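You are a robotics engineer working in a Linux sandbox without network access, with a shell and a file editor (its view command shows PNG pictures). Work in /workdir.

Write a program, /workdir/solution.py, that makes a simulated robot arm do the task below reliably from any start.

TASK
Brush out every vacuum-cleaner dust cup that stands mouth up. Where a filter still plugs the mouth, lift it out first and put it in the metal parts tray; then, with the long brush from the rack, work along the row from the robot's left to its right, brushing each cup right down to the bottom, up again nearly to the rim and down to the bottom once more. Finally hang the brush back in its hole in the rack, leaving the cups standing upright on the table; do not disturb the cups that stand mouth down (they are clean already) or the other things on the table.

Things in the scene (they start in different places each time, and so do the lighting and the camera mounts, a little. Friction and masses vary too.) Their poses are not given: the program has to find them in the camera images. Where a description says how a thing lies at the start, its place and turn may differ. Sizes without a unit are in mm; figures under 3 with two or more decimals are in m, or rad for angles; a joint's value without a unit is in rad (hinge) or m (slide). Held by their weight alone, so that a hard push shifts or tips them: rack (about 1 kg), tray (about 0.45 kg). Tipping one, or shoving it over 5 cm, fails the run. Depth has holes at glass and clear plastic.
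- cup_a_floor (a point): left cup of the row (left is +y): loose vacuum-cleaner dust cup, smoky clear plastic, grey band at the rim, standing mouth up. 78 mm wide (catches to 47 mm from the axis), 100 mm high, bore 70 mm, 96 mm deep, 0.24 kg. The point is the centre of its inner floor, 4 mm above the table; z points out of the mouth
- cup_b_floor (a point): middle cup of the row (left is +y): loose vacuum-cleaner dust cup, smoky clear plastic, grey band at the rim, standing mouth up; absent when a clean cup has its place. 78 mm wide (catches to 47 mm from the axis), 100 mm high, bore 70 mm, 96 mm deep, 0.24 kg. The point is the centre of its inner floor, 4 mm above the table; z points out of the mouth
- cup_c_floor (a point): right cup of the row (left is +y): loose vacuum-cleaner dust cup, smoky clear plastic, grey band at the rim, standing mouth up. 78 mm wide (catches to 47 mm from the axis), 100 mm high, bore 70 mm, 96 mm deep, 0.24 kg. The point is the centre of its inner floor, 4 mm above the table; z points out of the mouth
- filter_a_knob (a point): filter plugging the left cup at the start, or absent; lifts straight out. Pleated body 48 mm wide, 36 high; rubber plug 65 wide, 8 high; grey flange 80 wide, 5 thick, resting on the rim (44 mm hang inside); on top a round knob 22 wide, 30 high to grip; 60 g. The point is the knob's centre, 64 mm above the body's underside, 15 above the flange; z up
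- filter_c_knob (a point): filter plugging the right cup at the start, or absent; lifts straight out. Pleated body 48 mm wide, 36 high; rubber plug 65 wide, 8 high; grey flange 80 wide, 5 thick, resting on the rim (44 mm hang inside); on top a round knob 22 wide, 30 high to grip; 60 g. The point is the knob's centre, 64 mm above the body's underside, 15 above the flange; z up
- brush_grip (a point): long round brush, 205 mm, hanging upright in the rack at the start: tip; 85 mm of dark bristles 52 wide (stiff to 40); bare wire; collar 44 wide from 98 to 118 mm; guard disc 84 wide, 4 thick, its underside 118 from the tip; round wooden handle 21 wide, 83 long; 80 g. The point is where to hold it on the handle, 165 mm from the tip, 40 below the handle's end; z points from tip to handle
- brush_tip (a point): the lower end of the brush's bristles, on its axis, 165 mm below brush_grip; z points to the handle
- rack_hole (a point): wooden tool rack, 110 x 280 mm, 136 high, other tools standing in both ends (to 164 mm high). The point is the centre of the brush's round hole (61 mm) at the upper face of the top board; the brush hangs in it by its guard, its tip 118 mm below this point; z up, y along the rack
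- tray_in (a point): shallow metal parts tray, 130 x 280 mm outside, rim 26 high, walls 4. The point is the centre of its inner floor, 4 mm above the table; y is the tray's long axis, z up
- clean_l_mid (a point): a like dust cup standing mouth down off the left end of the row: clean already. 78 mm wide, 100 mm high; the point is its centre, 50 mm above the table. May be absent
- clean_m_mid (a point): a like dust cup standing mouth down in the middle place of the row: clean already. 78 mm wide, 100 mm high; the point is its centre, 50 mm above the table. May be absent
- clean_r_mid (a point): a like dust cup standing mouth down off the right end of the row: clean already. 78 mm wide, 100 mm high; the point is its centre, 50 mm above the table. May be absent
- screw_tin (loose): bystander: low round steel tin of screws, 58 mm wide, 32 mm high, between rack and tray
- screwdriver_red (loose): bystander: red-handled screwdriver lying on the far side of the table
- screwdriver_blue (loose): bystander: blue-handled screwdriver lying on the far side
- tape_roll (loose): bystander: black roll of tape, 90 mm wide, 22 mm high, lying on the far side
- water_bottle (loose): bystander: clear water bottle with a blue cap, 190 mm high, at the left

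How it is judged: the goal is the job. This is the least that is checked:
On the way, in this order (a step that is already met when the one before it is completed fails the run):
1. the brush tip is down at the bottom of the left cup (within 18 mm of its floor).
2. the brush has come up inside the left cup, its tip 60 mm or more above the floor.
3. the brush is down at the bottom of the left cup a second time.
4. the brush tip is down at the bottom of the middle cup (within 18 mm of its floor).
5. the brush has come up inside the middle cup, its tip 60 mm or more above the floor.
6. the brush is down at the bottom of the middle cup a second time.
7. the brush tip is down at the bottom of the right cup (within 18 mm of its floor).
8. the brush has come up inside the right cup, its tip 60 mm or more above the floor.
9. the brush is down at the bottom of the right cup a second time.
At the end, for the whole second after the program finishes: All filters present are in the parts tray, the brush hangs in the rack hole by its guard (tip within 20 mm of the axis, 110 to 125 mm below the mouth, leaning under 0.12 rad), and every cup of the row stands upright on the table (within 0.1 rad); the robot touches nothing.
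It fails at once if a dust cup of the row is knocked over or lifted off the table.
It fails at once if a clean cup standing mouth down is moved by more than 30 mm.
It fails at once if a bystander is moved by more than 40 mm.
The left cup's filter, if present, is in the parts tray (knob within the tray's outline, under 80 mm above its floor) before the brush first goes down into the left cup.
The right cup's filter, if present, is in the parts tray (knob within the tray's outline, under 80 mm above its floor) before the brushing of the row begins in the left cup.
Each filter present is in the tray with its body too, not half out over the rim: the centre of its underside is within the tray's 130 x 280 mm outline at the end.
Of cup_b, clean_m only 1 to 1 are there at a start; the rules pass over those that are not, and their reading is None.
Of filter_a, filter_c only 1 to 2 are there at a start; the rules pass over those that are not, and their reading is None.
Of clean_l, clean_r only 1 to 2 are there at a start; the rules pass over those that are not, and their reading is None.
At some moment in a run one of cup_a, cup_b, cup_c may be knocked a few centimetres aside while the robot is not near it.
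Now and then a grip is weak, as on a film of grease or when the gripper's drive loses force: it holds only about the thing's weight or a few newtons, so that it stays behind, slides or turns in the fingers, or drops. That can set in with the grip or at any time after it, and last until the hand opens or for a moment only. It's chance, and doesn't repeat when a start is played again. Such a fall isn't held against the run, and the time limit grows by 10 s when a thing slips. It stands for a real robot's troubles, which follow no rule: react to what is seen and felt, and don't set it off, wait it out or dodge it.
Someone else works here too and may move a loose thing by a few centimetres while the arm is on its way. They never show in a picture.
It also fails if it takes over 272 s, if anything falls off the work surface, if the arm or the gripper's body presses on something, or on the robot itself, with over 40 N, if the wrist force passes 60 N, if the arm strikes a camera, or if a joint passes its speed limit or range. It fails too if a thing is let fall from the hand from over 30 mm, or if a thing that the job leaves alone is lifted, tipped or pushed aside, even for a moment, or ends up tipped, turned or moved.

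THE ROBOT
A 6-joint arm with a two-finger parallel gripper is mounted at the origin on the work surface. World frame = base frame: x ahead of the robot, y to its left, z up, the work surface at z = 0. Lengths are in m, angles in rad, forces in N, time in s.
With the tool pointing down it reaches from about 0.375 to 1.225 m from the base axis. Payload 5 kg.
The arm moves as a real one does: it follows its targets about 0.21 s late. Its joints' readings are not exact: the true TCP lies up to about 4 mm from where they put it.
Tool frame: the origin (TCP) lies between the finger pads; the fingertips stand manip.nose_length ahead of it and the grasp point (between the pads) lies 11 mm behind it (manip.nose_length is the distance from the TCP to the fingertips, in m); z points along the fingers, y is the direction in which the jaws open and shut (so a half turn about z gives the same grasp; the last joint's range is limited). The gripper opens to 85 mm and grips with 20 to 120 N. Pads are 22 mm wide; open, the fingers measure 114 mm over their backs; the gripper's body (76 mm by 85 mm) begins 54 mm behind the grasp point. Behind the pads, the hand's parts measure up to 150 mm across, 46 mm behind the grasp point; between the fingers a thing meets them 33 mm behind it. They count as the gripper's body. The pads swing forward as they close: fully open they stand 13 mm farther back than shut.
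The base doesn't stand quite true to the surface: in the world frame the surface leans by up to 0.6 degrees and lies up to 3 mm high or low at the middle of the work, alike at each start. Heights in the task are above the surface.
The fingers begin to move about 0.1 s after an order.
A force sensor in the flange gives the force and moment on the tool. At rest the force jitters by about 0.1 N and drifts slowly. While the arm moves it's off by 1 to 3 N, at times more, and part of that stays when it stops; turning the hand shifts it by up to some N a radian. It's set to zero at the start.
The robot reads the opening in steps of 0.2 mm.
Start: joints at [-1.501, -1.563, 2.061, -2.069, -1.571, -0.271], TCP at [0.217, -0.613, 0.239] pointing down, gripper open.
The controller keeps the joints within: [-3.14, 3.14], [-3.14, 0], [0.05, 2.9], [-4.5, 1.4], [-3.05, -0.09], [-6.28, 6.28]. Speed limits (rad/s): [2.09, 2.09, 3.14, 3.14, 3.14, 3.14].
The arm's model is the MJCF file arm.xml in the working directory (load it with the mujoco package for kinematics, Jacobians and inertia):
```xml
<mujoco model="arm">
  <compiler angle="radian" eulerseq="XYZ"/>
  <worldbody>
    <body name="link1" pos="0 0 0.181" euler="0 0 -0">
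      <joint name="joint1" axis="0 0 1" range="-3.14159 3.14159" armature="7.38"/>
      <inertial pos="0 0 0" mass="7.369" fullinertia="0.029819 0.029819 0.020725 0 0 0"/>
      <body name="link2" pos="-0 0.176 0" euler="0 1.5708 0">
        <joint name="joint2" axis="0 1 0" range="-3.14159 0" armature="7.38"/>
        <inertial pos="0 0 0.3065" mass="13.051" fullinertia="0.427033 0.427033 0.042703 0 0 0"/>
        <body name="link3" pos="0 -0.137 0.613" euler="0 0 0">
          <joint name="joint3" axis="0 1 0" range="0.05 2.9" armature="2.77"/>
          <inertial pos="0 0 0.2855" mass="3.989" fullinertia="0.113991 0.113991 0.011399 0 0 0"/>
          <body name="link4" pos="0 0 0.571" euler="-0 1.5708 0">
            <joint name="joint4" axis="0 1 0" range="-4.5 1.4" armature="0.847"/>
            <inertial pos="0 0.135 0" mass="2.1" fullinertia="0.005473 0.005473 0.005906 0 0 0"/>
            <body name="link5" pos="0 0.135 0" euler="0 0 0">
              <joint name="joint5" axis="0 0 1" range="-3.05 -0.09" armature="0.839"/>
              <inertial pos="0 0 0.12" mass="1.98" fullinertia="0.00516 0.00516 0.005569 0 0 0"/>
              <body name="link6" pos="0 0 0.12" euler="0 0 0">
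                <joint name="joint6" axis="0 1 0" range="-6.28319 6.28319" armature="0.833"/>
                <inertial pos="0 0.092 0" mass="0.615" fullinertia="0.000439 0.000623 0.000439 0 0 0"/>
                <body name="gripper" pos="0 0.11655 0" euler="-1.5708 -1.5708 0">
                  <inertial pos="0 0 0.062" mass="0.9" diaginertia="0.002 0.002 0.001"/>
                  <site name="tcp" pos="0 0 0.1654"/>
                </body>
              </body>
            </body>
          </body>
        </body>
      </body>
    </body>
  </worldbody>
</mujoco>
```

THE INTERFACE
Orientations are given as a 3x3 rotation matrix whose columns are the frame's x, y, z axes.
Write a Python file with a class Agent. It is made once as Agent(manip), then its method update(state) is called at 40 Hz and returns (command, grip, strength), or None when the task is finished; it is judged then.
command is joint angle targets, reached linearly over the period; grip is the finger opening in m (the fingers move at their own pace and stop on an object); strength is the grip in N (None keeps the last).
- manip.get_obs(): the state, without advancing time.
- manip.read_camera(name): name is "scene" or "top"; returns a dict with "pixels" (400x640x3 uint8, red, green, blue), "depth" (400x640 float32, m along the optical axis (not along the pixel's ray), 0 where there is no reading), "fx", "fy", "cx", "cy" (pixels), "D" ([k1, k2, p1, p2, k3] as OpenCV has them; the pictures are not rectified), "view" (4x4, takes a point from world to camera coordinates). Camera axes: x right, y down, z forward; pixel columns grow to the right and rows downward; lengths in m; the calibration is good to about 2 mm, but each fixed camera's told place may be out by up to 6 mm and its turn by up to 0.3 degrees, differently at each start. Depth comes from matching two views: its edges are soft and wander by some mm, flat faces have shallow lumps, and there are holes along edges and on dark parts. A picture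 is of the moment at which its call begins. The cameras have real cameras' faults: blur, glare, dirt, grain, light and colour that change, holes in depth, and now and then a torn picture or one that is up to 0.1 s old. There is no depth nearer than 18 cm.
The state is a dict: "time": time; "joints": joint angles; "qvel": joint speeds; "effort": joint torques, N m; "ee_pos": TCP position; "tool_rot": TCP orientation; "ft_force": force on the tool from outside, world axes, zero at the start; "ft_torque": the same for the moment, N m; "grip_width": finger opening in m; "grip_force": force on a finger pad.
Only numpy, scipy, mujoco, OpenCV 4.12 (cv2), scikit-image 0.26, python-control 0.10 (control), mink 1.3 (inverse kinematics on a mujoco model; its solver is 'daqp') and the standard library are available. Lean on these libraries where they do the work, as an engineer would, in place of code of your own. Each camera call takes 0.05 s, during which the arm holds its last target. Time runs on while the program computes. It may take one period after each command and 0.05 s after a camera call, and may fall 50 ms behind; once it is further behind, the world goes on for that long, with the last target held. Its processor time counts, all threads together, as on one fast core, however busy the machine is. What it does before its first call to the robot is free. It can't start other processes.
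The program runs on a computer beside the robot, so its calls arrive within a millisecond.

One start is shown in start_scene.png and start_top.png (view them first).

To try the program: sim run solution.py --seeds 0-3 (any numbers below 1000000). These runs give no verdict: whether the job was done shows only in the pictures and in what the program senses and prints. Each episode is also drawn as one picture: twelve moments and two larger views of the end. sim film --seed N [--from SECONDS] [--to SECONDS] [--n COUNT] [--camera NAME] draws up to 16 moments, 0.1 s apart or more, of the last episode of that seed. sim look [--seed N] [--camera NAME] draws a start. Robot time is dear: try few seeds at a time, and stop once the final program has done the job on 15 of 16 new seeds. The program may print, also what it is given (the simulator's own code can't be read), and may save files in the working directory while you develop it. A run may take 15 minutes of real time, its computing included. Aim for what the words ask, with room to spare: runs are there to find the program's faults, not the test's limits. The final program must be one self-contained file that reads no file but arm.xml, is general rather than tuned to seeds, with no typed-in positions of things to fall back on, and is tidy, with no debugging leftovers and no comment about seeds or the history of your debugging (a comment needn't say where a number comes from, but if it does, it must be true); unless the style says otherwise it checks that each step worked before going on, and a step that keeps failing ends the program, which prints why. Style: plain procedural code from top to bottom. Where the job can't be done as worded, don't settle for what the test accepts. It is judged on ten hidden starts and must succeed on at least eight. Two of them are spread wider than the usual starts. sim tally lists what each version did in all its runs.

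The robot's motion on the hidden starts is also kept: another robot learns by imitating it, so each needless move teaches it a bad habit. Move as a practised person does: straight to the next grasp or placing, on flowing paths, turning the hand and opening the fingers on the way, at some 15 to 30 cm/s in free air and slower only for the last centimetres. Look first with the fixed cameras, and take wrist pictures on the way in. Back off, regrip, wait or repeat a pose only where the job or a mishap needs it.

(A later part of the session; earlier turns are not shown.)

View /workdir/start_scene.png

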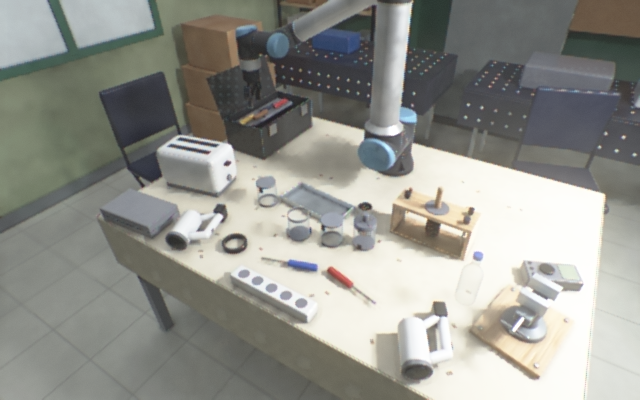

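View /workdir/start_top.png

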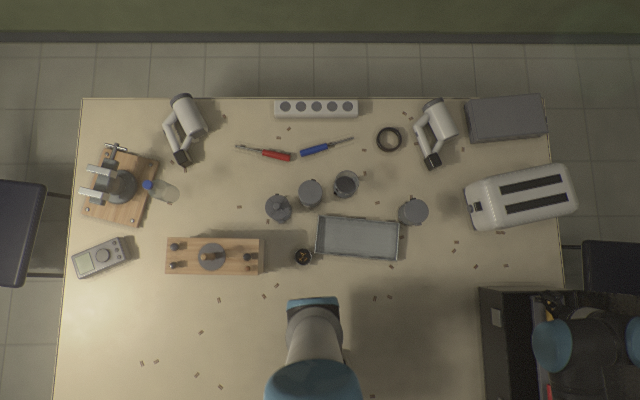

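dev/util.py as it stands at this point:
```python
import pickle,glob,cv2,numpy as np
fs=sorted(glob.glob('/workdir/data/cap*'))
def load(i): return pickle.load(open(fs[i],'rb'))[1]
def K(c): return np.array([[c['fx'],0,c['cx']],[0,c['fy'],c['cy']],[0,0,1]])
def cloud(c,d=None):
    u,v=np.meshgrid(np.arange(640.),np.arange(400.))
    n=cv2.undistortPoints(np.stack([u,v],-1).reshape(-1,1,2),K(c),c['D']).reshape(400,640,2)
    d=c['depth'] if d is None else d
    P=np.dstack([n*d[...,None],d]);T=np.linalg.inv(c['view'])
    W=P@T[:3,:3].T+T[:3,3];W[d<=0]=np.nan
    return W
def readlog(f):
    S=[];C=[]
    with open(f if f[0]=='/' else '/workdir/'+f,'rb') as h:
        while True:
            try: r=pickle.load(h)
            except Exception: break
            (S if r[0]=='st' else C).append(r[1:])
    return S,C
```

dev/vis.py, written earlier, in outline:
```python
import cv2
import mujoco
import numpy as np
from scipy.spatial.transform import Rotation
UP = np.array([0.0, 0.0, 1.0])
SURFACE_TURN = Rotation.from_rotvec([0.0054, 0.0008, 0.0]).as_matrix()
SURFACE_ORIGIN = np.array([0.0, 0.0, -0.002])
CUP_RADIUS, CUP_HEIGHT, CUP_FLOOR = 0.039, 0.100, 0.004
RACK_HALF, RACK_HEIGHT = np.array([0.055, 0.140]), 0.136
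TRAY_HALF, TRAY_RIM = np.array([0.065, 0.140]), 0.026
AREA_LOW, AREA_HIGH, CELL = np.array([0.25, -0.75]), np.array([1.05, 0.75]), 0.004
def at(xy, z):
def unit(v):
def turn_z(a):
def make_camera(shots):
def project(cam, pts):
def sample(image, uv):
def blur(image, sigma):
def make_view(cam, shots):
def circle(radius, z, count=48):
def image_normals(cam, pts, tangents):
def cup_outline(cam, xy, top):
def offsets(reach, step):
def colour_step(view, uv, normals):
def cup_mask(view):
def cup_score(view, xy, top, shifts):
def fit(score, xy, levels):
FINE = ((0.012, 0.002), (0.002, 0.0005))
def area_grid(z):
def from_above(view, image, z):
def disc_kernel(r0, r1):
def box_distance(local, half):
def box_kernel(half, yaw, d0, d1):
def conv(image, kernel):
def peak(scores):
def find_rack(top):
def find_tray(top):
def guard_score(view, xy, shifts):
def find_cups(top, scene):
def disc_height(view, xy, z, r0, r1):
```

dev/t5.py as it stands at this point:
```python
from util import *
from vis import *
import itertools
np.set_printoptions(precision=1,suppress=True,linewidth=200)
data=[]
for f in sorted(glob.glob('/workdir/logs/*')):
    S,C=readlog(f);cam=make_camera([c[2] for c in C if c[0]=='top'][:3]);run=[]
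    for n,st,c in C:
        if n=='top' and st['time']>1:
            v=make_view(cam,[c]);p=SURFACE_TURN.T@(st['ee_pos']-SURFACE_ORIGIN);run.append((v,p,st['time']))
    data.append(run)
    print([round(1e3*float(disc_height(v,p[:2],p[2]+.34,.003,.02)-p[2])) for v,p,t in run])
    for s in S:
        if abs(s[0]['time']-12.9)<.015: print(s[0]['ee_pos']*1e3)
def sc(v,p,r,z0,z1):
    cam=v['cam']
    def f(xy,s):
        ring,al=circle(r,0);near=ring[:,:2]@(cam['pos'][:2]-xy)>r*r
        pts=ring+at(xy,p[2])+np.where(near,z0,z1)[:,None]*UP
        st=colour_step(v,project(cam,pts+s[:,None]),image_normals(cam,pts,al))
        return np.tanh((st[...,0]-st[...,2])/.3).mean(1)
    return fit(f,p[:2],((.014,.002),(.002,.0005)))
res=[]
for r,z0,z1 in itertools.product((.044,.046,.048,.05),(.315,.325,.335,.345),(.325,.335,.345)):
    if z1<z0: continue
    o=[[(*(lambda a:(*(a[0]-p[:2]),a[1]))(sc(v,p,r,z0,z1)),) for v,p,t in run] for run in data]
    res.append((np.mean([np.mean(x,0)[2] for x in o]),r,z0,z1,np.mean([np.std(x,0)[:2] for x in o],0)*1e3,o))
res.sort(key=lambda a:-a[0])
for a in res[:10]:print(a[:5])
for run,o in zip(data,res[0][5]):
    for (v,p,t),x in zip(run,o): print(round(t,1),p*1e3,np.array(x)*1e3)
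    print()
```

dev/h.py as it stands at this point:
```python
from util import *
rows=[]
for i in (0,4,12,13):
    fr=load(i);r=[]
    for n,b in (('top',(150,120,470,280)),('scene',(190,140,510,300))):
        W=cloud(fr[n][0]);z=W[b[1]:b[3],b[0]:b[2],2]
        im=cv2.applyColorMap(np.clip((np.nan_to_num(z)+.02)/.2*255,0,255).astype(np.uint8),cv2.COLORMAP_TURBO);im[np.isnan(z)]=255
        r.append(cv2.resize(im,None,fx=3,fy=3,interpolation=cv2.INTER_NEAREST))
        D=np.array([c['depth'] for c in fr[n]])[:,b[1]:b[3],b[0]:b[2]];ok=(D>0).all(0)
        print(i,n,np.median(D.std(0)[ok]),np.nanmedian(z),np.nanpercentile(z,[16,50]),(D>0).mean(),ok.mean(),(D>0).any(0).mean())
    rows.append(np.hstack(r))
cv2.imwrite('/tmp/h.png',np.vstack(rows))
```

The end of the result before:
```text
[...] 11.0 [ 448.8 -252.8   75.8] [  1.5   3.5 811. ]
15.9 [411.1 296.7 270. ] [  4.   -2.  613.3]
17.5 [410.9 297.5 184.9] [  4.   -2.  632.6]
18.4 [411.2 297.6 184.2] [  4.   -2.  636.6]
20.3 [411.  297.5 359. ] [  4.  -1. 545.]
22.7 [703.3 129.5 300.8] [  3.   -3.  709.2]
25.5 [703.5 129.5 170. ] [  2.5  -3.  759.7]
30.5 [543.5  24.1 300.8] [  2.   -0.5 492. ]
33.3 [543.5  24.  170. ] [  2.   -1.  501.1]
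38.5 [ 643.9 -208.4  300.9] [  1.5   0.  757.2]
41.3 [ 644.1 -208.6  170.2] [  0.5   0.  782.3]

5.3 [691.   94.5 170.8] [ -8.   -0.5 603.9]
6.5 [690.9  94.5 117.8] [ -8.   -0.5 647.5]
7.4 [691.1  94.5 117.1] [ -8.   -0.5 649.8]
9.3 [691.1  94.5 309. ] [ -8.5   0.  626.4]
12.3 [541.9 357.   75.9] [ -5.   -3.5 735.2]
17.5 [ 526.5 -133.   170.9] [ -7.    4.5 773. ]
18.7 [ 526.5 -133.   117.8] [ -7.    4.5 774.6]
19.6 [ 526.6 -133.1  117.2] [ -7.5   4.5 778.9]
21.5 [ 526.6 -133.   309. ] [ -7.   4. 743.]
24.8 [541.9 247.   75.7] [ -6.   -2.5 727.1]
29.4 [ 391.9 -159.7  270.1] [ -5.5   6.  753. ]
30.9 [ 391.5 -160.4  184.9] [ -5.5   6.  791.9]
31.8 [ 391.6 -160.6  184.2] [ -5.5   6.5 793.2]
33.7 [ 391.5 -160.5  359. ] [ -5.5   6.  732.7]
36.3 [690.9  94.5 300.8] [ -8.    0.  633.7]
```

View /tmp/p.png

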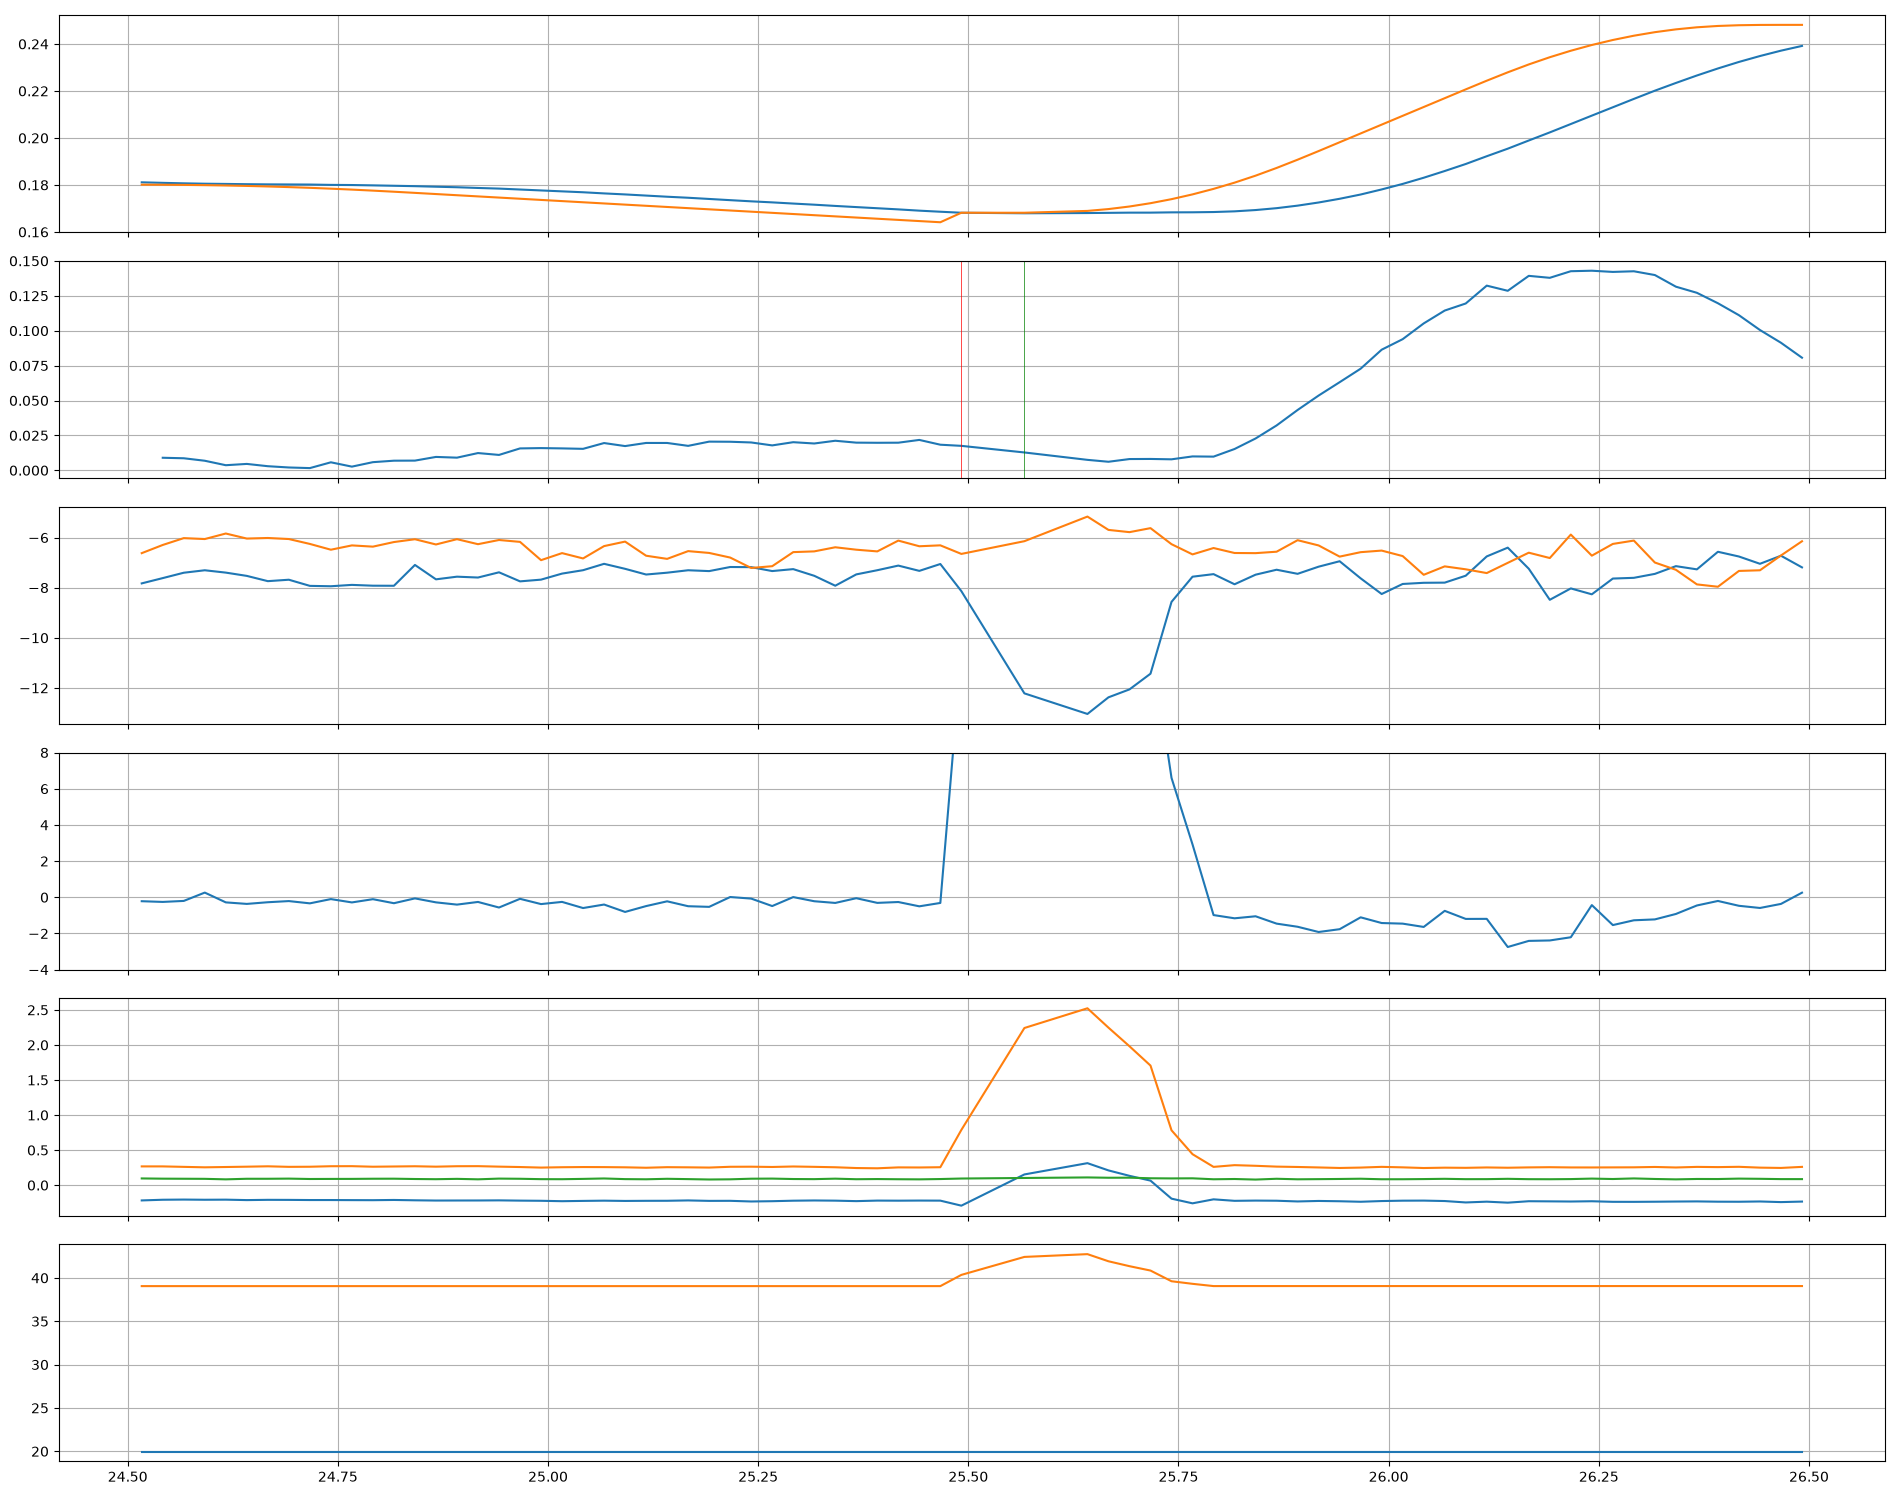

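```bash
cd /workdir/dev; cat > t6.py <<'E'
exec(open('t5.py').read().split('res=[]')[0])
res=[]
for r,z0,z1 in itertools.product((.044,.045,.046,.047),(.305,.31,.315,.32,.325),(.315,.32,.325,.33)):
    if z1<z0: continue
    o=[[(*(lambda a:(*(a[0]-p[:2]),a[1]))(sc(v,p,r,z0,z1)),) for v,p,t in run[::2]] for run in data]
    res.append((np.mean([np.mean(x,0)[2] for x in o]),r,z0,z1,np.mean([np.std(x,0)[:2] for x in o],0)*1e3,o))
res.sort(key=lambda a:-a[0])
for a in res[:14]:print(a[:5])
jaw=np.array([np.sin(.62),-np.cos(.62)])
for f,run in zip(sorted(glob.glob('/workdir/logs/*')),data):
    S,C=readlog(f);C=[c for c in C if c[0]=='scene'];cam=make_camera([c[2] for c in C][:3]);C=C[3:]
    for i in range(1,len(C)):
        a,b=C[i-1],C[i]
        if a[1]['grip_width']>.05 and b[1]['grip_width']<.03:
            v,p,t=run[i]
            def g(view,xy,s):
                if p[2]>.15: return guard_score(view,xy,s)
                pts,al=circle(.039,.092);k=pts[:,:2]@unit(cam['pos'][:2]-xy)>0;pts=pts[k]+at(xy,0)
                return colour_step(view,project(cam,pts+s[:,None]),image_normals(cam,pts,al[k])).mean((1,2))
            q=[fit(lambda xy,s:g(make_view(cam,[c[2]]),xy,s),p[:2],((.016,.002),(.002,.0005)))[0] for c in (a,b)]
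            print(round(t),p*1e3,'shift %.1f'%((q[1]-q[0])@jaw*1e3),[round((sc(v,p,*k)[0]-p[:2])@jaw*1e3,1) for k in ((.046,.325,.325),(.045,.315,.325),(.046,.31,.32))])
E
python t6.py | tail -23
```

```text
[542.1 356.6  71.7]
(np.float64(0.7211340665817261), 0.046, 0.32, 0.32, array([1.1, 1.9]))
(np.float64(0.7205605035026869), 0.046, 0.315, 0.315, array([1.4, 1.7]))
(np.float64(0.7175492147604624), 0.045, 0.32, 0.325, array([1.2, 2.3]))
(np.float64(0.7172753264506658), 0.045, 0.325, 0.33, array([1.6, 3.4]))
(np.float64(0.7171904519200325), 0.046, 0.31, 0.315, array([1.6, 1.6]))
(np.float64(0.7168891727924347), 0.046, 0.325, 0.325, array([1.3, 2.7]))
(np.float64(0.7133786690731844), 0.045, 0.315, 0.32, array([1.1, 1.7]))
(np.float64(0.7128463213642439), 0.045, 0.325, 0.325, array([1.2, 2.6]))
(np.float64(0.7109045945107937), 0.046, 0.315, 0.32, array([1.1, 1.7]))
(np.float64(0.7104742961625258), 0.045, 0.31, 0.32, array([1.3, 1.6]))
(np.float64(0.7080857157707214), 0.045, 0.305, 0.315, array([1.9, 1.8]))
(np.float64(0.707625446220239), 0.045, 0.315, 0.325, array([1.1, 2. ]))
(np.float64(0.705811737726132), 0.044, 0.32, 0.33, array([1.3, 2.9]))
(np.float64(0.705427865187327), 0.047, 0.315, 0.315, array([1.4, 1.6]))
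8 [647.6 289.5 117.2] shift 1.6 [np.float64(4.2), np.float64(3.6), np.float64(3.3)]
20 [610.1 -80.5 117.1] shift 4.2 [np.float64(-1.2), np.float64(-0.2), np.float64(0.8)]
33 [495.6 191.  184.2] shift 2.8 [np.float64(2.4), np.float64(1.9), np.float64(1.7)]
6 [ 644.1 -208.6  117.2] shift 5.0 [np.float64(-0.1), np.float64(1.6), np.float64(3.3)]
18 [411.2 297.6 184.2] shift 4.7 [np.float64(4.0), np.float64(2.7), np.float64(1.4)]
7 [691.1  94.5 117.1] shift -0.4 [np.float64(-4.2), np.float64(-3.8), np.float64(-3.7)]
20 [ 526.6 -133.1  117.2] shift 1.9 [np.float64(-8.0), np.float64(-7.0), np.float64(-5.6)]
32 [ 391.6 -160.6  184.2] shift -3.4 [np.float64(-8.5), np.float64(-7.7), np.float64(-6.9)]
```

```bash
cd /workdir/dev; cat > t7.py <<'E'
from util import *
from vis import *
np.set_printoptions(precision=1,suppress=True,linewidth=200)
def lateral(v,p,r,zs,feat,near=False):
    cam=v['cam'];w=unit(at(cam['pos'][:2]-p[:2],0));l=np.cross(w,UP)
    s=np.arange(-.014,.0141,.0002);tot=0
    for side in (1,-1):
        pts=p+side*r*l+np.outer(zs,UP)
        a,b=(sample(v['colour'],project(cam,pts+(s[:,None,None]+side*e)*l)) for e in (.004,-.004))
        tot=tot+np.tanh(feat(a-b)).mean(1)
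    return s[tot.argmax()]*1e3,tot.max()
for f in sorted(glob.glob('/workdir/logs/*')):
    S,C=readlog(f);C=[c for c in C if c[0]=='scene'];cam=make_camera([c[2] for c in C][:3]);C=C[3:]
    for n,st,c in C:
        v=make_view(cam,[c]);p=SURFACE_TURN.T@(st['ee_pos']-SURFACE_ORIGIN)
        lum=lambda d:d.mean(-1)/1.
        o=[lateral(v,p,.046,np.linspace(.308,.322,5),lambda d:(d[...,0]-d[...,2])/.4),lateral(v,p,.039,np.linspace(.085,.11,8),lum),lateral(v,p,.024,np.linspace(-.15,-.1,10),lum)]
        print(round(st['time'],1),p*1e3,round(st['grip_width']*1e3),*['%5.1f (%.1f)'%x for x in o])
    print()
E
python t7.py
```

```text
5.9 [647.5 289.5 170.4] 55  -0.6 (1.0)   3.0 (0.7)  10.6 (0.3)
7.1 [647.4 289.5 117.4] 55   1.4 (1.2)   1.6 (0.4) -14.0 (0.2)
8.1 [647.6 289.5 117.1] 21   1.2 (1.2) -14.0 (0.5) -14.0 (0.2)
9.9 [647.5 289.6 309.5] 21  -1.8 (0.6)   1.4 (0.5)  11.6 (0.1)
13.8 [ 363.7 -183.2   75.4] 21  -3.8 (0.8)  -1.8 (1.0)  -7.6 (0.0)
18.2 [610.  -80.5 170.4] 55  -4.0 (1.1)   0.0 (0.8)   8.2 (0.1)
19.4 [610.  -80.5 117.4] 55  -4.4 (0.9)  -1.4 (0.6)  14.0 (0.2)
20.4 [610.1 -80.6 117.1] 21  -4.4 (0.9)  -0.4 (0.8)  14.0 (0.1)
22.3 [610.  -80.5 309.5] 21  -3.4 (1.3)  -0.2 (0.7) -11.2 (0.1)
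25.4 [ 352.2 -292.6   75.4] 21  -2.8 (0.8)  -2.2 (0.9)   4.0 (0.0)
30.1 [495.4 190.6 270. ] 55  -6.6 (0.8)   5.0 (0.5) -14.0 (0.2)
31.7 [495.5 191.  184.4] 55  -4.0 (0.8)   1.4 (0.8)  -0.8 (0.5)
32.6 [495.7 191.  184.2] 20  -4.2 (0.8)   0.4 (0.8)   1.8 (0.4)
34.5 [495.5 191.  359.5] 20  -4.2 (0.9)  -0.6 (0.4)   0.8 (1.2)
36.2 [647.4 289.5 300.3] 20   1.8 (0.8)   3.0 (0.7)   1.6 (0.5)

4.4 [ 644.  -208.5  170.4] 55  -0.2 (1.0)   0.0 (0.7)  -6.4 (0.2)
5.6 [ 644.  -208.5  117.4] 55   0.2 (0.8)   1.2 (0.6)   1.2 (0.2)
6.5 [ 644.1 -208.6  117.2] 21  -2.0 (0.9)  -1.4 (0.5)   4.6 (0.1)
8.4 [ 644.  -208.5  309.6] 21  -1.8 (1.3)   4.8 (0.4) -13.0 (0.0)
11.1 [ 448.8 -252.8   75.4] 21  -0.4 (0.8)  -0.8 (0.6) -14.0 (0.0)
16.0 [411.1 297.1 270. ] 55   3.6 (0.5)   6.8 (0.7) -14.0 (0.2)
17.5 [411.  297.5 184.4] 55   6.2 (0.8)   4.0 (0.7)  -1.0 (1.0)
18.5 [411.2 297.5 184.2] 20   5.4 (1.1)  -0.4 (0.6)   3.4 (1.0)
20.4 [411.  297.5 359.5] 20   4.4 (0.6)  -9.4 (0.5)   3.4 (1.2)
22.8 [703.4 129.5 300.3] 20   0.0 (1.0)   5.8 (0.7)   2.4 (1.0)
25.6 [704.4 129.5 169.8] 20  -1.6 (1.1)   0.2 (0.7)   2.6 (0.4)
30.5 [543.5  24.1 300.3] 20  -1.6 (0.8)   3.0 (0.7)   0.6 (1.0)
33.4 [544.6  23.7 169.8] 20  -2.4 (0.9)   1.4 (0.6)  -1.0 (0.4)
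38.6 [ 643.9 -208.4  300.4] 20  -1.2 (1.1)   2.2 (0.4)  -1.8 (1.0)
41.4 [ 644.9 -209.   170. ] 20  -3.0 (0.8)  -5.6 (0.6)  -2.4 (0.5)

5.3 [691.   94.5 170.3] 55   4.2 (1.2)   6.6 (0.4) -10.2 (0.1)
6.5 [691.   94.5 117.4] 55   2.6 (1.3)   6.8 (0.4)  -5.4 (0.2)
7.5 [691.1  94.5 117.1] 21   2.4 (1.3)   8.6 (0.4)  -5.8 (0.2)
9.4 [691.   94.5 309.5] 21   3.2 (0.9)   8.2 (0.6)  11.2 (0.2)
12.4 [541.9 357.   75.4] 21   7.8 (1.1)   4.8 (0.6)   3.2 (0.1)
17.6 [ 526.5 -133.   170.4] 55   3.6 (1.3)   6.4 (0.4) -14.0 (0.1)
18.8 [ 526.5 -133.   117.4] 55   8.8 (1.0)   4.4 (0.4)  -6.2 (0.2)
19.7 [ 526.6 -133.1  117.1] 21   8.6 (1.0)   6.2 (0.4)  -6.4 (0.2)
21.6 [ 526.5 -133.   309.5] 21   6.0 (0.9)   4.6 (0.3) -13.4 (0.0)
24.9 [541.9 247.   75.3] 21   6.0 (0.9)   6.8 (0.6)   2.0 (0.1)
29.4 [ 391.7 -160.1  270. ] 55   5.0 (1.0)   5.2 (0.3) -14.0 (0.1)
31.0 [ 391.5 -160.5  184.4] 55   7.8 (0.8)   5.0 (0.6)  11.0 (0.6)
31.9 [ 391.6 -160.6  184.2] 20   7.6 (0.8)   5.6 (0.6)   6.6 (0.6)
33.8 [ 391.5 -160.5  359.4] 20   4.4 (0.8)   8.8 (0.3)   5.8 (1.1)
36.4 [690.9  94.5 300.3] 20   3.6 (1.0)   8.6 (0.6)   7.2 (0.8)
```

```bash
cd /workdir; cat > solution.py <<'E'
"""Brush out the dust cups that stand mouth up.

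The job is the generator `job` near the end of the file; each `yield` hands one command to the arm.
Places are in the surface frame: the base frame, levelled so that the work surface is z = 0.
A pose of the hand is (x, y, z, tilt about x, tilt about y, yaw), the tool pointing down at zero tilt.
"""
from types import SimpleNamespace

import cv2
import mink
import mujoco
import numpy as np
from scipy.optimize import least_squares
from scipy.spatial.transform import Rotation

cv2.setNumThreads(1)

# The robot and its cell
PERIOD = 0.025
UP = np.array([0.0, 0.0, 1.0])
SURFACE_TURN = Rotation.from_rotvec([0.0054, 0.0008, 0.0]).as_matrix()  # the surface's lean in the base frame
SURFACE_ORIGIN = np.array([0.0, 0.0, -0.002])
GRASP_POINT = np.array([0.0, 0.0, -0.011])  # in the tool frame
WRIST_CAP_RADIUS, WRIST_CAP_RISE = 0.046, 0.318  # edge of the blue cap on the tool's axis, behind the TCP
NEAREST_REACH = 0.38
AREA_LOW, AREA_HIGH, CELL = np.array([0.12, -0.75]), np.array([1.05, 0.75]), 0.004

# The things; a shape is a stack of cylinders (from, to, radius) along its axis
CUP_RADIUS, CUP_HEIGHT, CUP_FLOOR = 0.039, 0.100, 0.004
RACK_HALF, RACK_HEIGHT, RACK_TOOLS, RACK_HOLE = np.array([0.055, 0.140]), 0.136, 0.164, 0.0305
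TRAY_HALF, TRAY_RIM, TRAY_FLOOR = np.array([0.065, 0.140]), 0.026, 0.004
FILTER = np.array([[0.0, 0.036, 0.024], [0.036, 0.044, 0.0325], [0.044, 0.049, 0.040], [0.049, 0.079, 0.011]])
BRUSH = np.array([[0.0, 0.085, 0.024], [0.098, 0.118, 0.022], [0.118, 0.122, 0.042], [0.122, 0.205, 0.0105]])
FILTER_SEATED = CUP_HEIGHT - 0.044  # height of the underside of a filter that plugs a cup
BRUSH_HUNG = RACK_HEIGHT - 0.118  # height of the tip of the brush in the rack
KNOB_GRIP, BODY_GRIP, HANDLE_GRIP = 0.073, 0.015, 0.177  # where the grasp point goes along the axis
STROKE_TOP = CUP_FLOOR + 0.082

# Motion
FREE_SPEED, STROKE_SPEED, NEAR_SPEED, TOUCH_SPEED, TURN_SPEED = 0.27, 0.16, 0.09, 0.010, 1.1
SMOOTHING = np.convolve(np.ones(12), np.ones(4)) / 48  # rounds corners and limits acceleration
HEADROOM = 0.035
OPEN_NARROW, OPEN_WIDE = 0.055, 0.085
GRIP_STRENGTH = 22.0  # light, so that a blocked thing slides in the fingers before the wrist is overloaded
TRIES = 4


class Failure(Exception):
    """A step cannot be done; the program ends."""


class Dropped(Exception):
    """The held thing has left the fingers."""


# ---------------------------------------------------------------- geometry

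def at(xy, z):
    return np.array([xy[0], xy[1], z])


def unit(vectors):
    return vectors / np.linalg.norm(vectors, axis=-1, keepdims=True)


def gap(a, b):
    return np.linalg.norm(np.subtract(a, b), axis=-1)


def turn_z(angle):
    return Rotation.from_rotvec([0.0, 0.0, angle]).as_matrix()


def turn_onto(source, target):
    return Rotation.align_vectors([target], [source])[0]


def rotation_of(pose):
    return (Rotation.from_rotvec([pose[3], pose[4], 0.0]).as_matrix() @ turn_z(pose[5])) * [1, -1, -1]


def pose_of(position, rotation, near_yaw):
    tilt = turn_onto(-UP, rotation[:, 2])
    x_axis = tilt.inv().apply(rotation[:, 0])
    yaw = near_yaw + (np.arctan2(x_axis[1], x_axis[0]) - near_yaw + np.pi) % (2 * np.pi) - np.pi
    return np.r_[position, tilt.as_rotvec()[:2], yaw]


def raised(pose, rise):
    return pose + np.r_[rise * UP, 0.0, 0.0, 0.0]


def circle(radius, z=0.0, count=48):
    """Points on a level circle about the z axis, and its counter-clockwise tangents."""
    angles = np.arange(count) * 2 * np.pi / count
    outward = np.c_[np.cos(angles), np.sin(angles), np.zeros(count)]
    return radius * outward + z * UP, np.cross(UP, outward)


def rectangle(half, yaw):
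    """Points on a level rectangle about the origin, and its counter-clockwise tangents."""
    corners = np.array([[1, -1], [1, 1], [-1, 1], [-1, -1], [1, -1]]) * half
    points, tangents = [], []
    for start, end in zip(corners, corners[1:]):
        count = int(gap(start, end) / 0.011)
        points.append(np.linspace(at(start, 0), at(end, 0), count + 2)[1:-1])
        tangents.append(np.tile(at(unit(end - start), 0), (count, 1)))
    return np.vstack(points) @ turn_z(yaw).T, np.vstack(tangents) @ turn_z(yaw).T


def grid_of(*lines):
    return np.stack(np.meshgrid(*lines, indexing="ij"), -1).reshape(-1, len(lines))


def span(reach, step):
    return np.arange(-reach, reach + step / 2, step)


def surface_of(shape, origin, axis):
    """Points on a shape's surface, and the outward normals there."""
    outward = circle(1.0, count=16)[0]
    points, normals = [], []
    for low, high, radius in shape:
        for z in np.linspace(low, high, int((high - low) / 0.008) + 3)[1:-1]:
            points.append(radius * outward + z * UP)
            normals.append(outward)
        for r in np.arange(radius - 0.004, 0.0, -0.008):
            points += [r * outward + low * UP, r * outward + high * UP]
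            normals += [np.tile(-UP, (16, 1)), np.tile(UP, (16, 1))]
    turn = turn_onto(UP, axis)
    return turn.apply(np.vstack(points)) + origin, turn.apply(np.vstack(normals))


def distance_to(shape, origin, axis, points):
    """Signed distance of points from a shape."""
    along = (points - origin) @ axis
    radial = np.linalg.norm(points - origin - along[:, None] * axis, axis=1)[:, None] - shape[:, 2]
    axial = np.maximum(shape[:, 0] - along[:, None], along[:, None] - shape[:, 1])
    outside = np.hypot(np.maximum(radial, 0), np.maximum(axial, 0))
    return (outside + np.minimum(np.maximum(radial, axial), 0)).min(1)


def lowest_of(shape, origin, axis):
    return origin[2] + (shape[:, :2] * axis[2] - shape[:, 2:] * np.linalg.norm(axis[:2])).min()


# ---------------------------------------------------------------- cameras

def make_camera(name, shots):
    """A camera's model, its told pose corrected so that the work surface is level at z = 0."""
    shot = shots[0]
    matrix = np.array([[shot["fx"], 0, shot["cx"]], [0, shot["fy"], shot["cy"]], [0, 0, 1]])
    rows, cols = shot["depth"].shape
    pixels = grid_of(np.arange(rows), np.arange(cols))[:, None, ::-1].astype(np.float32)
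    flat = cv2.undistortPoints(pixels, matrix, shot["D"]).reshape(rows, cols, 2)
    rays = np.dstack([flat, np.ones((rows, cols), np.float32)])
    told = np.linalg.inv(shot["view"])
    rotation, position = SURFACE_TURN.T @ told[:3, :3], SURFACE_TURN.T @ (told[:3, 3] - SURFACE_ORIGIN)

    depth = np.median([each["depth"][::3, ::3] for each in shots], axis=0)
    points = (rays[::3, ::3] * depth[..., None]).reshape(-1, 3) @ rotation.T + position
    points = points[in_area(points) & (abs(points[:, 2]) < 0.03)]
    basis = np.c_[points[:, :2] - position[:2], np.ones(len(points))]
    keep = np.ones(len(points), bool)
    for band in (0.015, 0.010, 0.007, 0.007, 0.007):
        plane = np.linalg.lstsq(basis[keep], points[keep, 2], rcond=None)[0]
        keep = abs(basis @ plane - points[:, 2]) < band
    rotation = Rotation.from_rotvec([-plane[1], plane[0], 0.0]).as_matrix() @ rotation
    # The height that is left over is shared between the camera's place and the scale of its depth.
    seen_height = position[2] - plane[2]
    position[2] -= 0.4 * plane[2]
    return SimpleNamespace(name=name, matrix=matrix, distortion=shot["D"], rotation=rotation, position=position,
                           rays=(rays @ rotation.T).astype(np.float32), depth_scale=float(position[2] / seen_height))


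def make_view(camera, shots):
    """What the detectors need from one picture, or from several of a still scene."""
    depths = np.array([shot["depth"] for shot in shots])
    count = (depths > 0).sum(0, dtype=np.float32)
    hole = count < len(shots) / 2
    depth = np.where(hole, 0, depths.sum(0) / np.maximum(count, 1) * camera.depth_scale)
    height = np.where(hole, 0, float(camera.position[2]) + depth * camera.rays[..., 2])
    pixels = shots[0]["pixels"] if len(shots) == 1 else np.median([shot["pixels"] for shot in shots], axis=0)
    return SimpleNamespace(camera=camera, depth=depth, hole=hole, height=height,
                           colour=np.log(blur(pixels, 0.7) + 12), hidden=grown(height > 0.175, 4))


def project(camera, points):
    local = ((points - camera.position) @ camera.rotation).astype(np.float32)
    x, y = local[..., 0] / local[..., 2], local[..., 1] / local[..., 2]
    k1, k2, p1, p2, k3 = (float(value) for value in camera.distortion)
    r2 = x * x + y * y
    gain = 1 + r2 * (k1 + r2 * (k2 + r2 * k3))
    bent = np.stack([x * gain + 2 * p1 * x * y + p2 * (r2 + 2 * x * x),
                     y * gain + 2 * p2 * x * y + p1 * (r2 + 2 * y * y)], -1)
    return (bent * camera.matrix.diagonal()[:2] + camera.matrix[:2, 2]).astype(np.float32)


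def sample(image, pixels, mode=cv2.INTER_LINEAR):
    rows = pixels.reshape(-1, pixels.shape[-2], 2).astype(np.float32, copy=False)
    values = cv2.remap(image.astype(np.float32, copy=False), rows, None, mode)
    return values.reshape(pixels.shape[:-1] + image.shape[2:])


def blur(image, sigma):
    return cv2.GaussianBlur(image.astype(np.float32), (0, 0), sigma)


def grown(mask, pixels):
    return cv2.dilate(mask.astype(np.uint8), np.ones((2 * pixels + 1,) * 2, np.uint8)) > 0


def points_of(view):
    points = (view.camera.rays * view.depth[..., None])[~view.hole] + view.camera.position
    return points[in_area(points)]


def heights_in_disc(view, xy, z, radius):
    """The heights read at the pixels that a level disc covers."""
    disc = np.vstack([circle(r, z, 24)[0] for r in np.linspace(0.2, 1.0, 5) * radius]) + at(xy, 0)
    pixels = project(view.camera, disc)
    return sample(view.height, pixels, cv2.INTER_NEAREST)[sample(view.depth, pixels, cv2.INTER_NEAREST) > 0]


def depth_agreement(view, points):
    """Per point: +1 where the camera reads a surface there, -1 where it sees past it, else 0."""
    read = sample(view.depth, project(view.camera, points), cv2.INTER_NEAREST)
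    behind = read - (points - view.camera.position) @ view.camera.rotation[:, 2]
    return np.where(read > 0, np.exp(-(behind / 0.010) ** 2) - np.clip(behind / 0.02 - 0.75, 0, 1), 0)


# ---------------------------------------------------------------- matching outlines
# Each score takes a thing's place and an array of trial shifts and gives one value per shift.

def straddle(view, points, tangents, shifts):
    """The pixels just inside and just outside a counter-clockwise outline, for each shift."""
    along = unit(project(view.camera, points + 0.002 * tangents) - project(view.camera, points))
    outward = 1.1 * np.stack([-along[:, 1], along[:, 0]], -1)
    pixels = project(view.camera, points + shifts[:, None])
    return pixels - outward, pixels + outward


def colour_steps(view, inner, outer):
    """How much brighter and how much warmer the picture is outside than inside."""
    step = sample(view.colour, outer) - sample(view.colour, inner)
    return step @ np.full(3, 1 / 3, np.float32), step[..., 0] - step[..., 2]


def cup_scorer(view, kind, others=()):
    """Clear walls leave a sharp hole in depth; the upper edge is found in colour."""
    unknown = view.hidden.astype(np.uint8)
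    barrel = np.vstack([circle(CUP_RADIUS + 0.005, z, 16)[0] for z in (0.0, CUP_HEIGHT + 0.005)])
    for xy in others:
        cv2.fillConvexPoly(unknown, cv2.convexHull(project(view.camera, barrel + at(xy, 0)).round().astype(int)), 1)
    solid, known = view.hole | (view.height > 0.055), unknown == 0
    masks = blur(np.dstack([solid & known, ~solid & known]), 0.8)
    foot, top = {"open": (0.005, 0.099), "plugged": (0.005, 0.105), "clean": (0.010, 0.100)}[kind]

    def score(xy, shifts):
        to_camera = view.camera.position[:2] - xy
        distance = np.linalg.norm(to_camera)
        ring, along = circle(CUP_RADIUS, count=40)
        near = ring[:, :2] @ to_camera > CUP_RADIUS ** 2
        points, tangents = [ring[~near] + top * UP, ring[near] + foot * UP], [along[~near], along[near]]
        wall = np.linspace(0.012, 0.08, int(12 * distance / np.hypot(distance, view.camera.position[2])))
        for side in (1, -1):
            edge = turn_z(side * np.arccos(min(1.0, CUP_RADIUS / distance))) @ at(to_camera / distance, 0)
            points.append(CUP_RADIUS * edge + np.outer(wall, UP))
            tangents.append(np.tile(side * UP, (len(wall), 1)))
        inner, outer = straddle(view, np.vstack(points) + at(xy, 0), np.vstack(tangents), shifts)
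        inside, outside = sample(masks, inner), sample(masks, outer)
        values = inside[..., 0] * outside[..., 1] - 0.6 * inside[..., 1] ** 2
        rim = np.s_[:, :(~near).sum()]
        brighter = np.tanh(colour_steps(view, inner[rim], outer[rim])[0] / 0.4)
        values[rim] = 0.3 * values[rim] + brighter * inside[rim][..., 0]
        return values.mean(1)
    return score


def guard_scorer(view):
    """The brush's grey guard lying on the wooden rack."""
    def score(xy, shifts):
        ring, tangents = circle(BRUSH[2, 2], RACK_HEIGHT + 0.002)
        brighter, warmer = colour_steps(view, *straddle(view, ring + at(xy, 0), tangents, shifts))
        return np.tanh(warmer / 0.3 + brighter / 0.6).mean(1)
    return score


def rack_scorer(view, yaw, loaded):
    """The rack's top board, with the guard on it or with its empty hole."""
    board = blur((view.height > RACK_HEIGHT - 0.02) & ~view.hidden, 1.0)
    below = blur((view.height < RACK_HEIGHT - 0.02) & ~view.hidden, 1.0)

    def score(xy, shifts):
        edge, tangents = rectangle(RACK_HALF, yaw)
        inner, outer = straddle(view, edge + at(xy, RACK_HEIGHT), tangents, shifts)
        reach = outer - inner
        values = sample(board, inner - reach) * sample(below, outer + 0.5 * reach)
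        values += 0.5 * np.tanh(-colour_steps(view, inner, outer)[1] / 0.2)
        if loaded:
            return 0.5 * values.mean(1) + 0.5 * guard_scorer(view)(xy, shifts)
        ring, tangents = circle(RACK_HOLE, RACK_HEIGHT, 32)
        inner, outer = straddle(view, ring + at(xy, 0), tangents, shifts)
        brighter = colour_steps(view, inner, outer)[0]
        return 0.5 * values.mean(1) + 0.5 * (np.tanh(abs(brighter) / 0.3) * sample(~view.hidden, inner)).mean(1)
    return score


def tray_scorer(view, yaw):
    """The tray is darker or greyer than the table around it."""
    low = blur(~grown(view.hole | (view.height > 0.05), 1) | ~grown(view.height > 0.05, 4), 0.8)

    def score(xy, shifts):
        edge, tangents = rectangle(TRAY_HALF, yaw)
        edge += at(xy, 0)
        far = np.sum(np.cross(tangents, UP) * (view.camera.position - edge), axis=1) < 0
        inner, outer = straddle(view, edge + np.outer(far, TRAY_RIM * UP), tangents, shifts)
        brighter, warmer = colour_steps(view, inner, outer)
        return (np.tanh(brighter / 0.4 + warmer / 0.15) * sample(low, inner)).mean(1)
    return score


def best_place(score, xy, reach):
    """The best place within reach of xy, and its score."""
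    step = min(0.004, reach / 2)
    for line in (span(reach, step), span(step, step / 4)):
        shifts = grid_of(line, line, [0.0])
        values = score(xy, shifts)
        xy = xy + shifts[values.argmax(), :2]
    return xy, values.max()


def scorer_for(world, thing, view, yaw):
    if thing is world.rack:
        return rack_scorer(view, yaw, world.brush_in_rack)
    if thing is world.tray:
        return tray_scorer(view, yaw)
    return cup_scorer(view, thing.kind, [cup.xy + cup.bias[view.camera.name] for cup in world.cups if cup is not thing])


def best_yaw(world, thing, view, xy):
    """Place, score and yaw of the rack or the tray, near xy and its last yaw."""
    fits = [(*best_place(scorer_for(world, thing, view, yaw), xy, 0.006), yaw) for yaw in thing.yaw + span(0.12, 0.03)]
    return max(fits, key=lambda fit: fit[1])


def track(world, thing, view):
    """Follow a thing that has been moved; tells whether it has."""
    bias = thing.bias[view.camera.name]
    score = scorer_for(world, thing, view, thing.yaw)
    here, stay = best_place(score, thing.xy + bias, 0.003)
    if stay > thing.clear[view.camera.name]:
        return False
    there, value = best_place(score, thing.xy + bias, 0.060)
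    if value < max(stay + 0.15, 0.3) or gap(here, there) < 0.004:
        return False
    if thing is world.rack or thing is world.tray:
        there, value, thing.yaw = best_yaw(world, thing, view, there)
    thing.xy = there - bias
    return True


# ---------------------------------------------------------------- maps of the table

def in_area(points):
    return (points[:, :2] > AREA_LOW).all(1) & (points[:, :2] < AREA_HIGH).all(1)


def map_places(z):
    xs, ys = (np.arange(low, high, CELL) for low, high in zip(AREA_LOW, AREA_HIGH))
    return grid_of(xs, ys, [z]).reshape(len(xs), len(ys), 3)


def cells_of(points):
    """(column, row) in a map."""
    return ((points[..., :2] - AREA_LOW) / CELL)[..., ::-1]


def map_from(view, image, z):
    return sample(image, project(view.camera, map_places(z)))


def band_mean(image, half, yaw, inner, outer):
    """A map averaged over a band around a rectangle, or around a point when half is None."""
    size = int((outer + (0 if half is None else np.hypot(*half))) / CELL) + 1
    local = np.moveaxis(np.mgrid[-size:size + 1, -size:size + 1], 0, -1) * CELL @ turn_z(yaw)[:2, :2]
    distance = np.linalg.norm(local, axis=-1) if half is None else (abs(local) - half).max(-1)
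    kernel = ((distance >= inner) & (distance <= outer)).astype(np.float32)
    return cv2.filter2D(image, -1, kernel / kernel.sum(), borderType=cv2.BORDER_CONSTANT)


def peak_of(scores):
    cell = np.unravel_index(scores.argmax(), scores.shape)
    return AREA_LOW + CELL * np.array(cell), scores[cell]


def stamp_disc(heights, xy, radius, z):
    mask = cv2.circle(np.zeros(heights.shape, np.uint8), cells_of(xy).round().astype(int), round(radius / CELL), 1, -1)
    heights[mask > 0] = np.maximum(heights[mask > 0], z)


def stamp_box(heights, thing, half, z, thickness=-1):
    outline = cells_of(rectangle(half, thing.yaw)[0] + at(thing.xy, 0))
    corners = cv2.boxPoints(cv2.minAreaRect(outline.astype(np.float32))).round().astype(int)
    mask = cv2.drawContours(np.zeros(heights.shape, np.uint8), [corners], 0, 1, thickness)
    heights[mask > 0] = np.maximum(heights[mask > 0], z)


def in_tray(world, local):
    return world.tray.xy + turn_z(world.tray.yaw)[:2, :2] @ local


def height_map(world):
    """How high things stand on the table now."""
    heights = world.clutter.copy()
    stamp_box(heights, world.rack, RACK_HALF, RACK_HEIGHT)
    for end in (1, -1):
        tools = SimpleNamespace(xy=world.rack.xy + end * 0.105 * turn_z(world.rack.yaw)[:2, 1], yaw=world.rack.yaw)
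        stamp_box(heights, tools, np.array([0.045, 0.030]), RACK_TOOLS)
    if world.brush_in_rack:
        stamp_disc(heights, world.rack.xy, 0.016, BRUSH_HUNG + BRUSH[-1, 1])
    stamp_box(heights, world.tray, TRAY_HALF, TRAY_FLOOR)
    stamp_box(heights, world.tray, TRAY_HALF, TRAY_RIM, 2)
    for local in world.stowed:
        stamp_disc(heights, in_tray(world, local), 0.044, TRAY_FLOOR + FILTER[-1, 1])
    for cup in world.cups:
        stamp_disc(heights, cup.xy, 0.046, CUP_HEIGHT + 0.005 * (cup.kind == "plugged"))
        if cup.kind == "plugged":
            stamp_disc(heights, cup.xy, 0.014, FILTER_SEATED + FILTER[-1, 1])
    for point in world.strays:
        stamp_disc(heights, point[:2], 0.02, point[2])
    return heights


def highest_near(heights, points, radius):
    around = grid_of(span(radius, min(0.008, radius / 2)), span(radius, min(0.008, radius / 2)))
    around = around[np.linalg.norm(around, axis=1) <= radius]
    return sample(heights, cells_of(points[:, None, :2] + around), cv2.INTER_NEAREST).max(1)


def hand_clearance(world, pose, opening):
    """The least height of the hand and the wrist over what is below them."""
    sides = [1, -1]
    parts = [grid_of([0.011, -0.011], np.outer(sides, opening / 2 + np.array([0.0, 0.012])).ravel(), [0.008, -0.02]),
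             grid_of([0.018, -0.018], np.outer(sides, [opening / 2 + 0.028]).ravel(), [-0.035]),
             grid_of([0.018, -0.018], span(0.075, 0.025), [-0.057])]
    parts += [circle(radius, z, 12)[0] for radius, z in ((0.043, -0.065), (0.043, -0.12), (0.05, -0.18), (0.06, -0.28))]
    points = np.vstack(parts) @ rotation_of(pose).T + pose[:3]
    return (points[:, 2] - highest_near(height_map(world), points, 0.008)).min()


# ---------------------------------------------------------------- the first look

def find_rack(top):
    board = map_from(top, (top.height > RACK_HEIGHT - 0.018) & (top.height < 0.23), RACK_HEIGHT)
    fits = [(*peak_of(band_mean(board, RACK_HALF, yaw, -1, 0) - band_mean(board, RACK_HALF, yaw, 0.004, 0.016)), yaw)
            for yaw in span(0.75, 0.15)]
    xy, _, yaw = max(fits, key=lambda fit: fit[1])
    xy, value = best_place(guard_scorer(top), xy, 0.028)
    if value < 0.3:
        raise Failure("the rack with the brush is not to be seen")
    return SimpleNamespace(xy=xy, yaw=yaw)


def find_tray(top):
    """A grey rectangle with a thin raised rim and a low floor."""
    tall = grown(top.height > 0.05, 2)
    low = np.where(tall, 0, np.clip(top.height, -0.01, 0.015))
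    grey = top.colour.mean(-1)
    edges = np.tanh(np.hypot(cv2.Sobel(grey, -1, 1, 0), cv2.Sobel(grey, -1, 0, 1)) / 0.5) * ~tall
    rim = map_from(top, np.clip((blur(low, 0.8) - blur(low, 4)) / 0.004, -1, 1) + edges, TRAY_RIM)
    warmth = top.colour[..., 0] - top.colour[..., 2]
    greyness = np.clip((np.median(map_from(top, warmth, 0.0)) - warmth) / 0.2, -0.5, 0.5)
    floor = map_from(top, greyness - 0.5 * edges - (abs(top.height) > 0.016) - top.hole, TRAY_RIM)
    fits = [(*peak_of(band_mean(rim, TRAY_HALF, yaw, -0.008, 0.003) + band_mean(floor, TRAY_HALF, yaw, -1, -0.015)), yaw)
            for yaw in span(0.72, 0.06)]
    xy, value, yaw = max(fits, key=lambda fit: fit[1])
    if value < 0.6:
        raise Failure("the tray is not to be seen")
    return SimpleNamespace(xy=xy, yaw=yaw)


def find_cups(top, scene):
    """All cups, from the robot's left to its right."""
    rims = map_from(top, top.hole | ((top.height > 0.055) & (top.height < 0.15)), CUP_HEIGHT)
    walls = map_from(scene, scene.hole | (scene.height > 0.07), 0.02)
    scores = (band_mean(rims, None, 0, 0.031, 0.038) - 0.5 * band_mean(rims, None, 0, 0.052, 0.060)
              + band_mean(walls, None, 0, 0, 0.036))
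    places, outline, cups = map_places(0)[..., :2], cup_scorer(top, "open"), []
    for _ in range(14):
        xy, _ = peak_of(scores)
        scores[gap(places, xy) < 0.06] = 0
        xy, value = best_place(outline, xy, 0.012)
        if value < 0.3 or any(gap(xy, cup.xy) < 0.07 for cup in cups):
            continue
        mouth = heights_in_disc(top, xy, CUP_HEIGHT, 0.028)
        knob = heights_in_disc(top, xy, FILTER_SEATED + FILTER[-1, 1], 0.008)
        if (mouth < 0.04).sum() > (mouth > 0.08).sum():
            kind = "open"
        elif len(mouth) and abs(np.median(mouth) - CUP_HEIGHT) < 0.02:
            kind = "plugged" if len(knob) and np.median(knob) > 0.113 else "clean"
        else:
            continue
        cups.append(SimpleNamespace(xy=best_place(cup_scorer(top, kind), xy, 0.004)[0], yaw=0.0, kind=kind))
    if not 2 <= sum(cup.kind != "clean" for cup in cups) <= 3:
        raise Failure("two or three cups should stand mouth up, but the cameras show " + str([c.kind for c in cups]))
    return sorted(cups, key=lambda cup: -cup.xy[1])


def map_clutter(world, top, hand):
    """Heights of all that is neither the robot nor a part of the job."""
    points = points_of(top)
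    robot = (gap(points[:, :2], 0) < 0.3) | ((gap(points[:, :2], hand[:2]) < 0.1) & (points[:, 2] > 0.17))
    points = points[(points[:, 2] > 0.010) & (points[:, 2] < 0.235) & ~robot]
    points = points[highest_near(height_map(world), points, 0.016) == 0]
    clutter = np.zeros_like(world.clutter)
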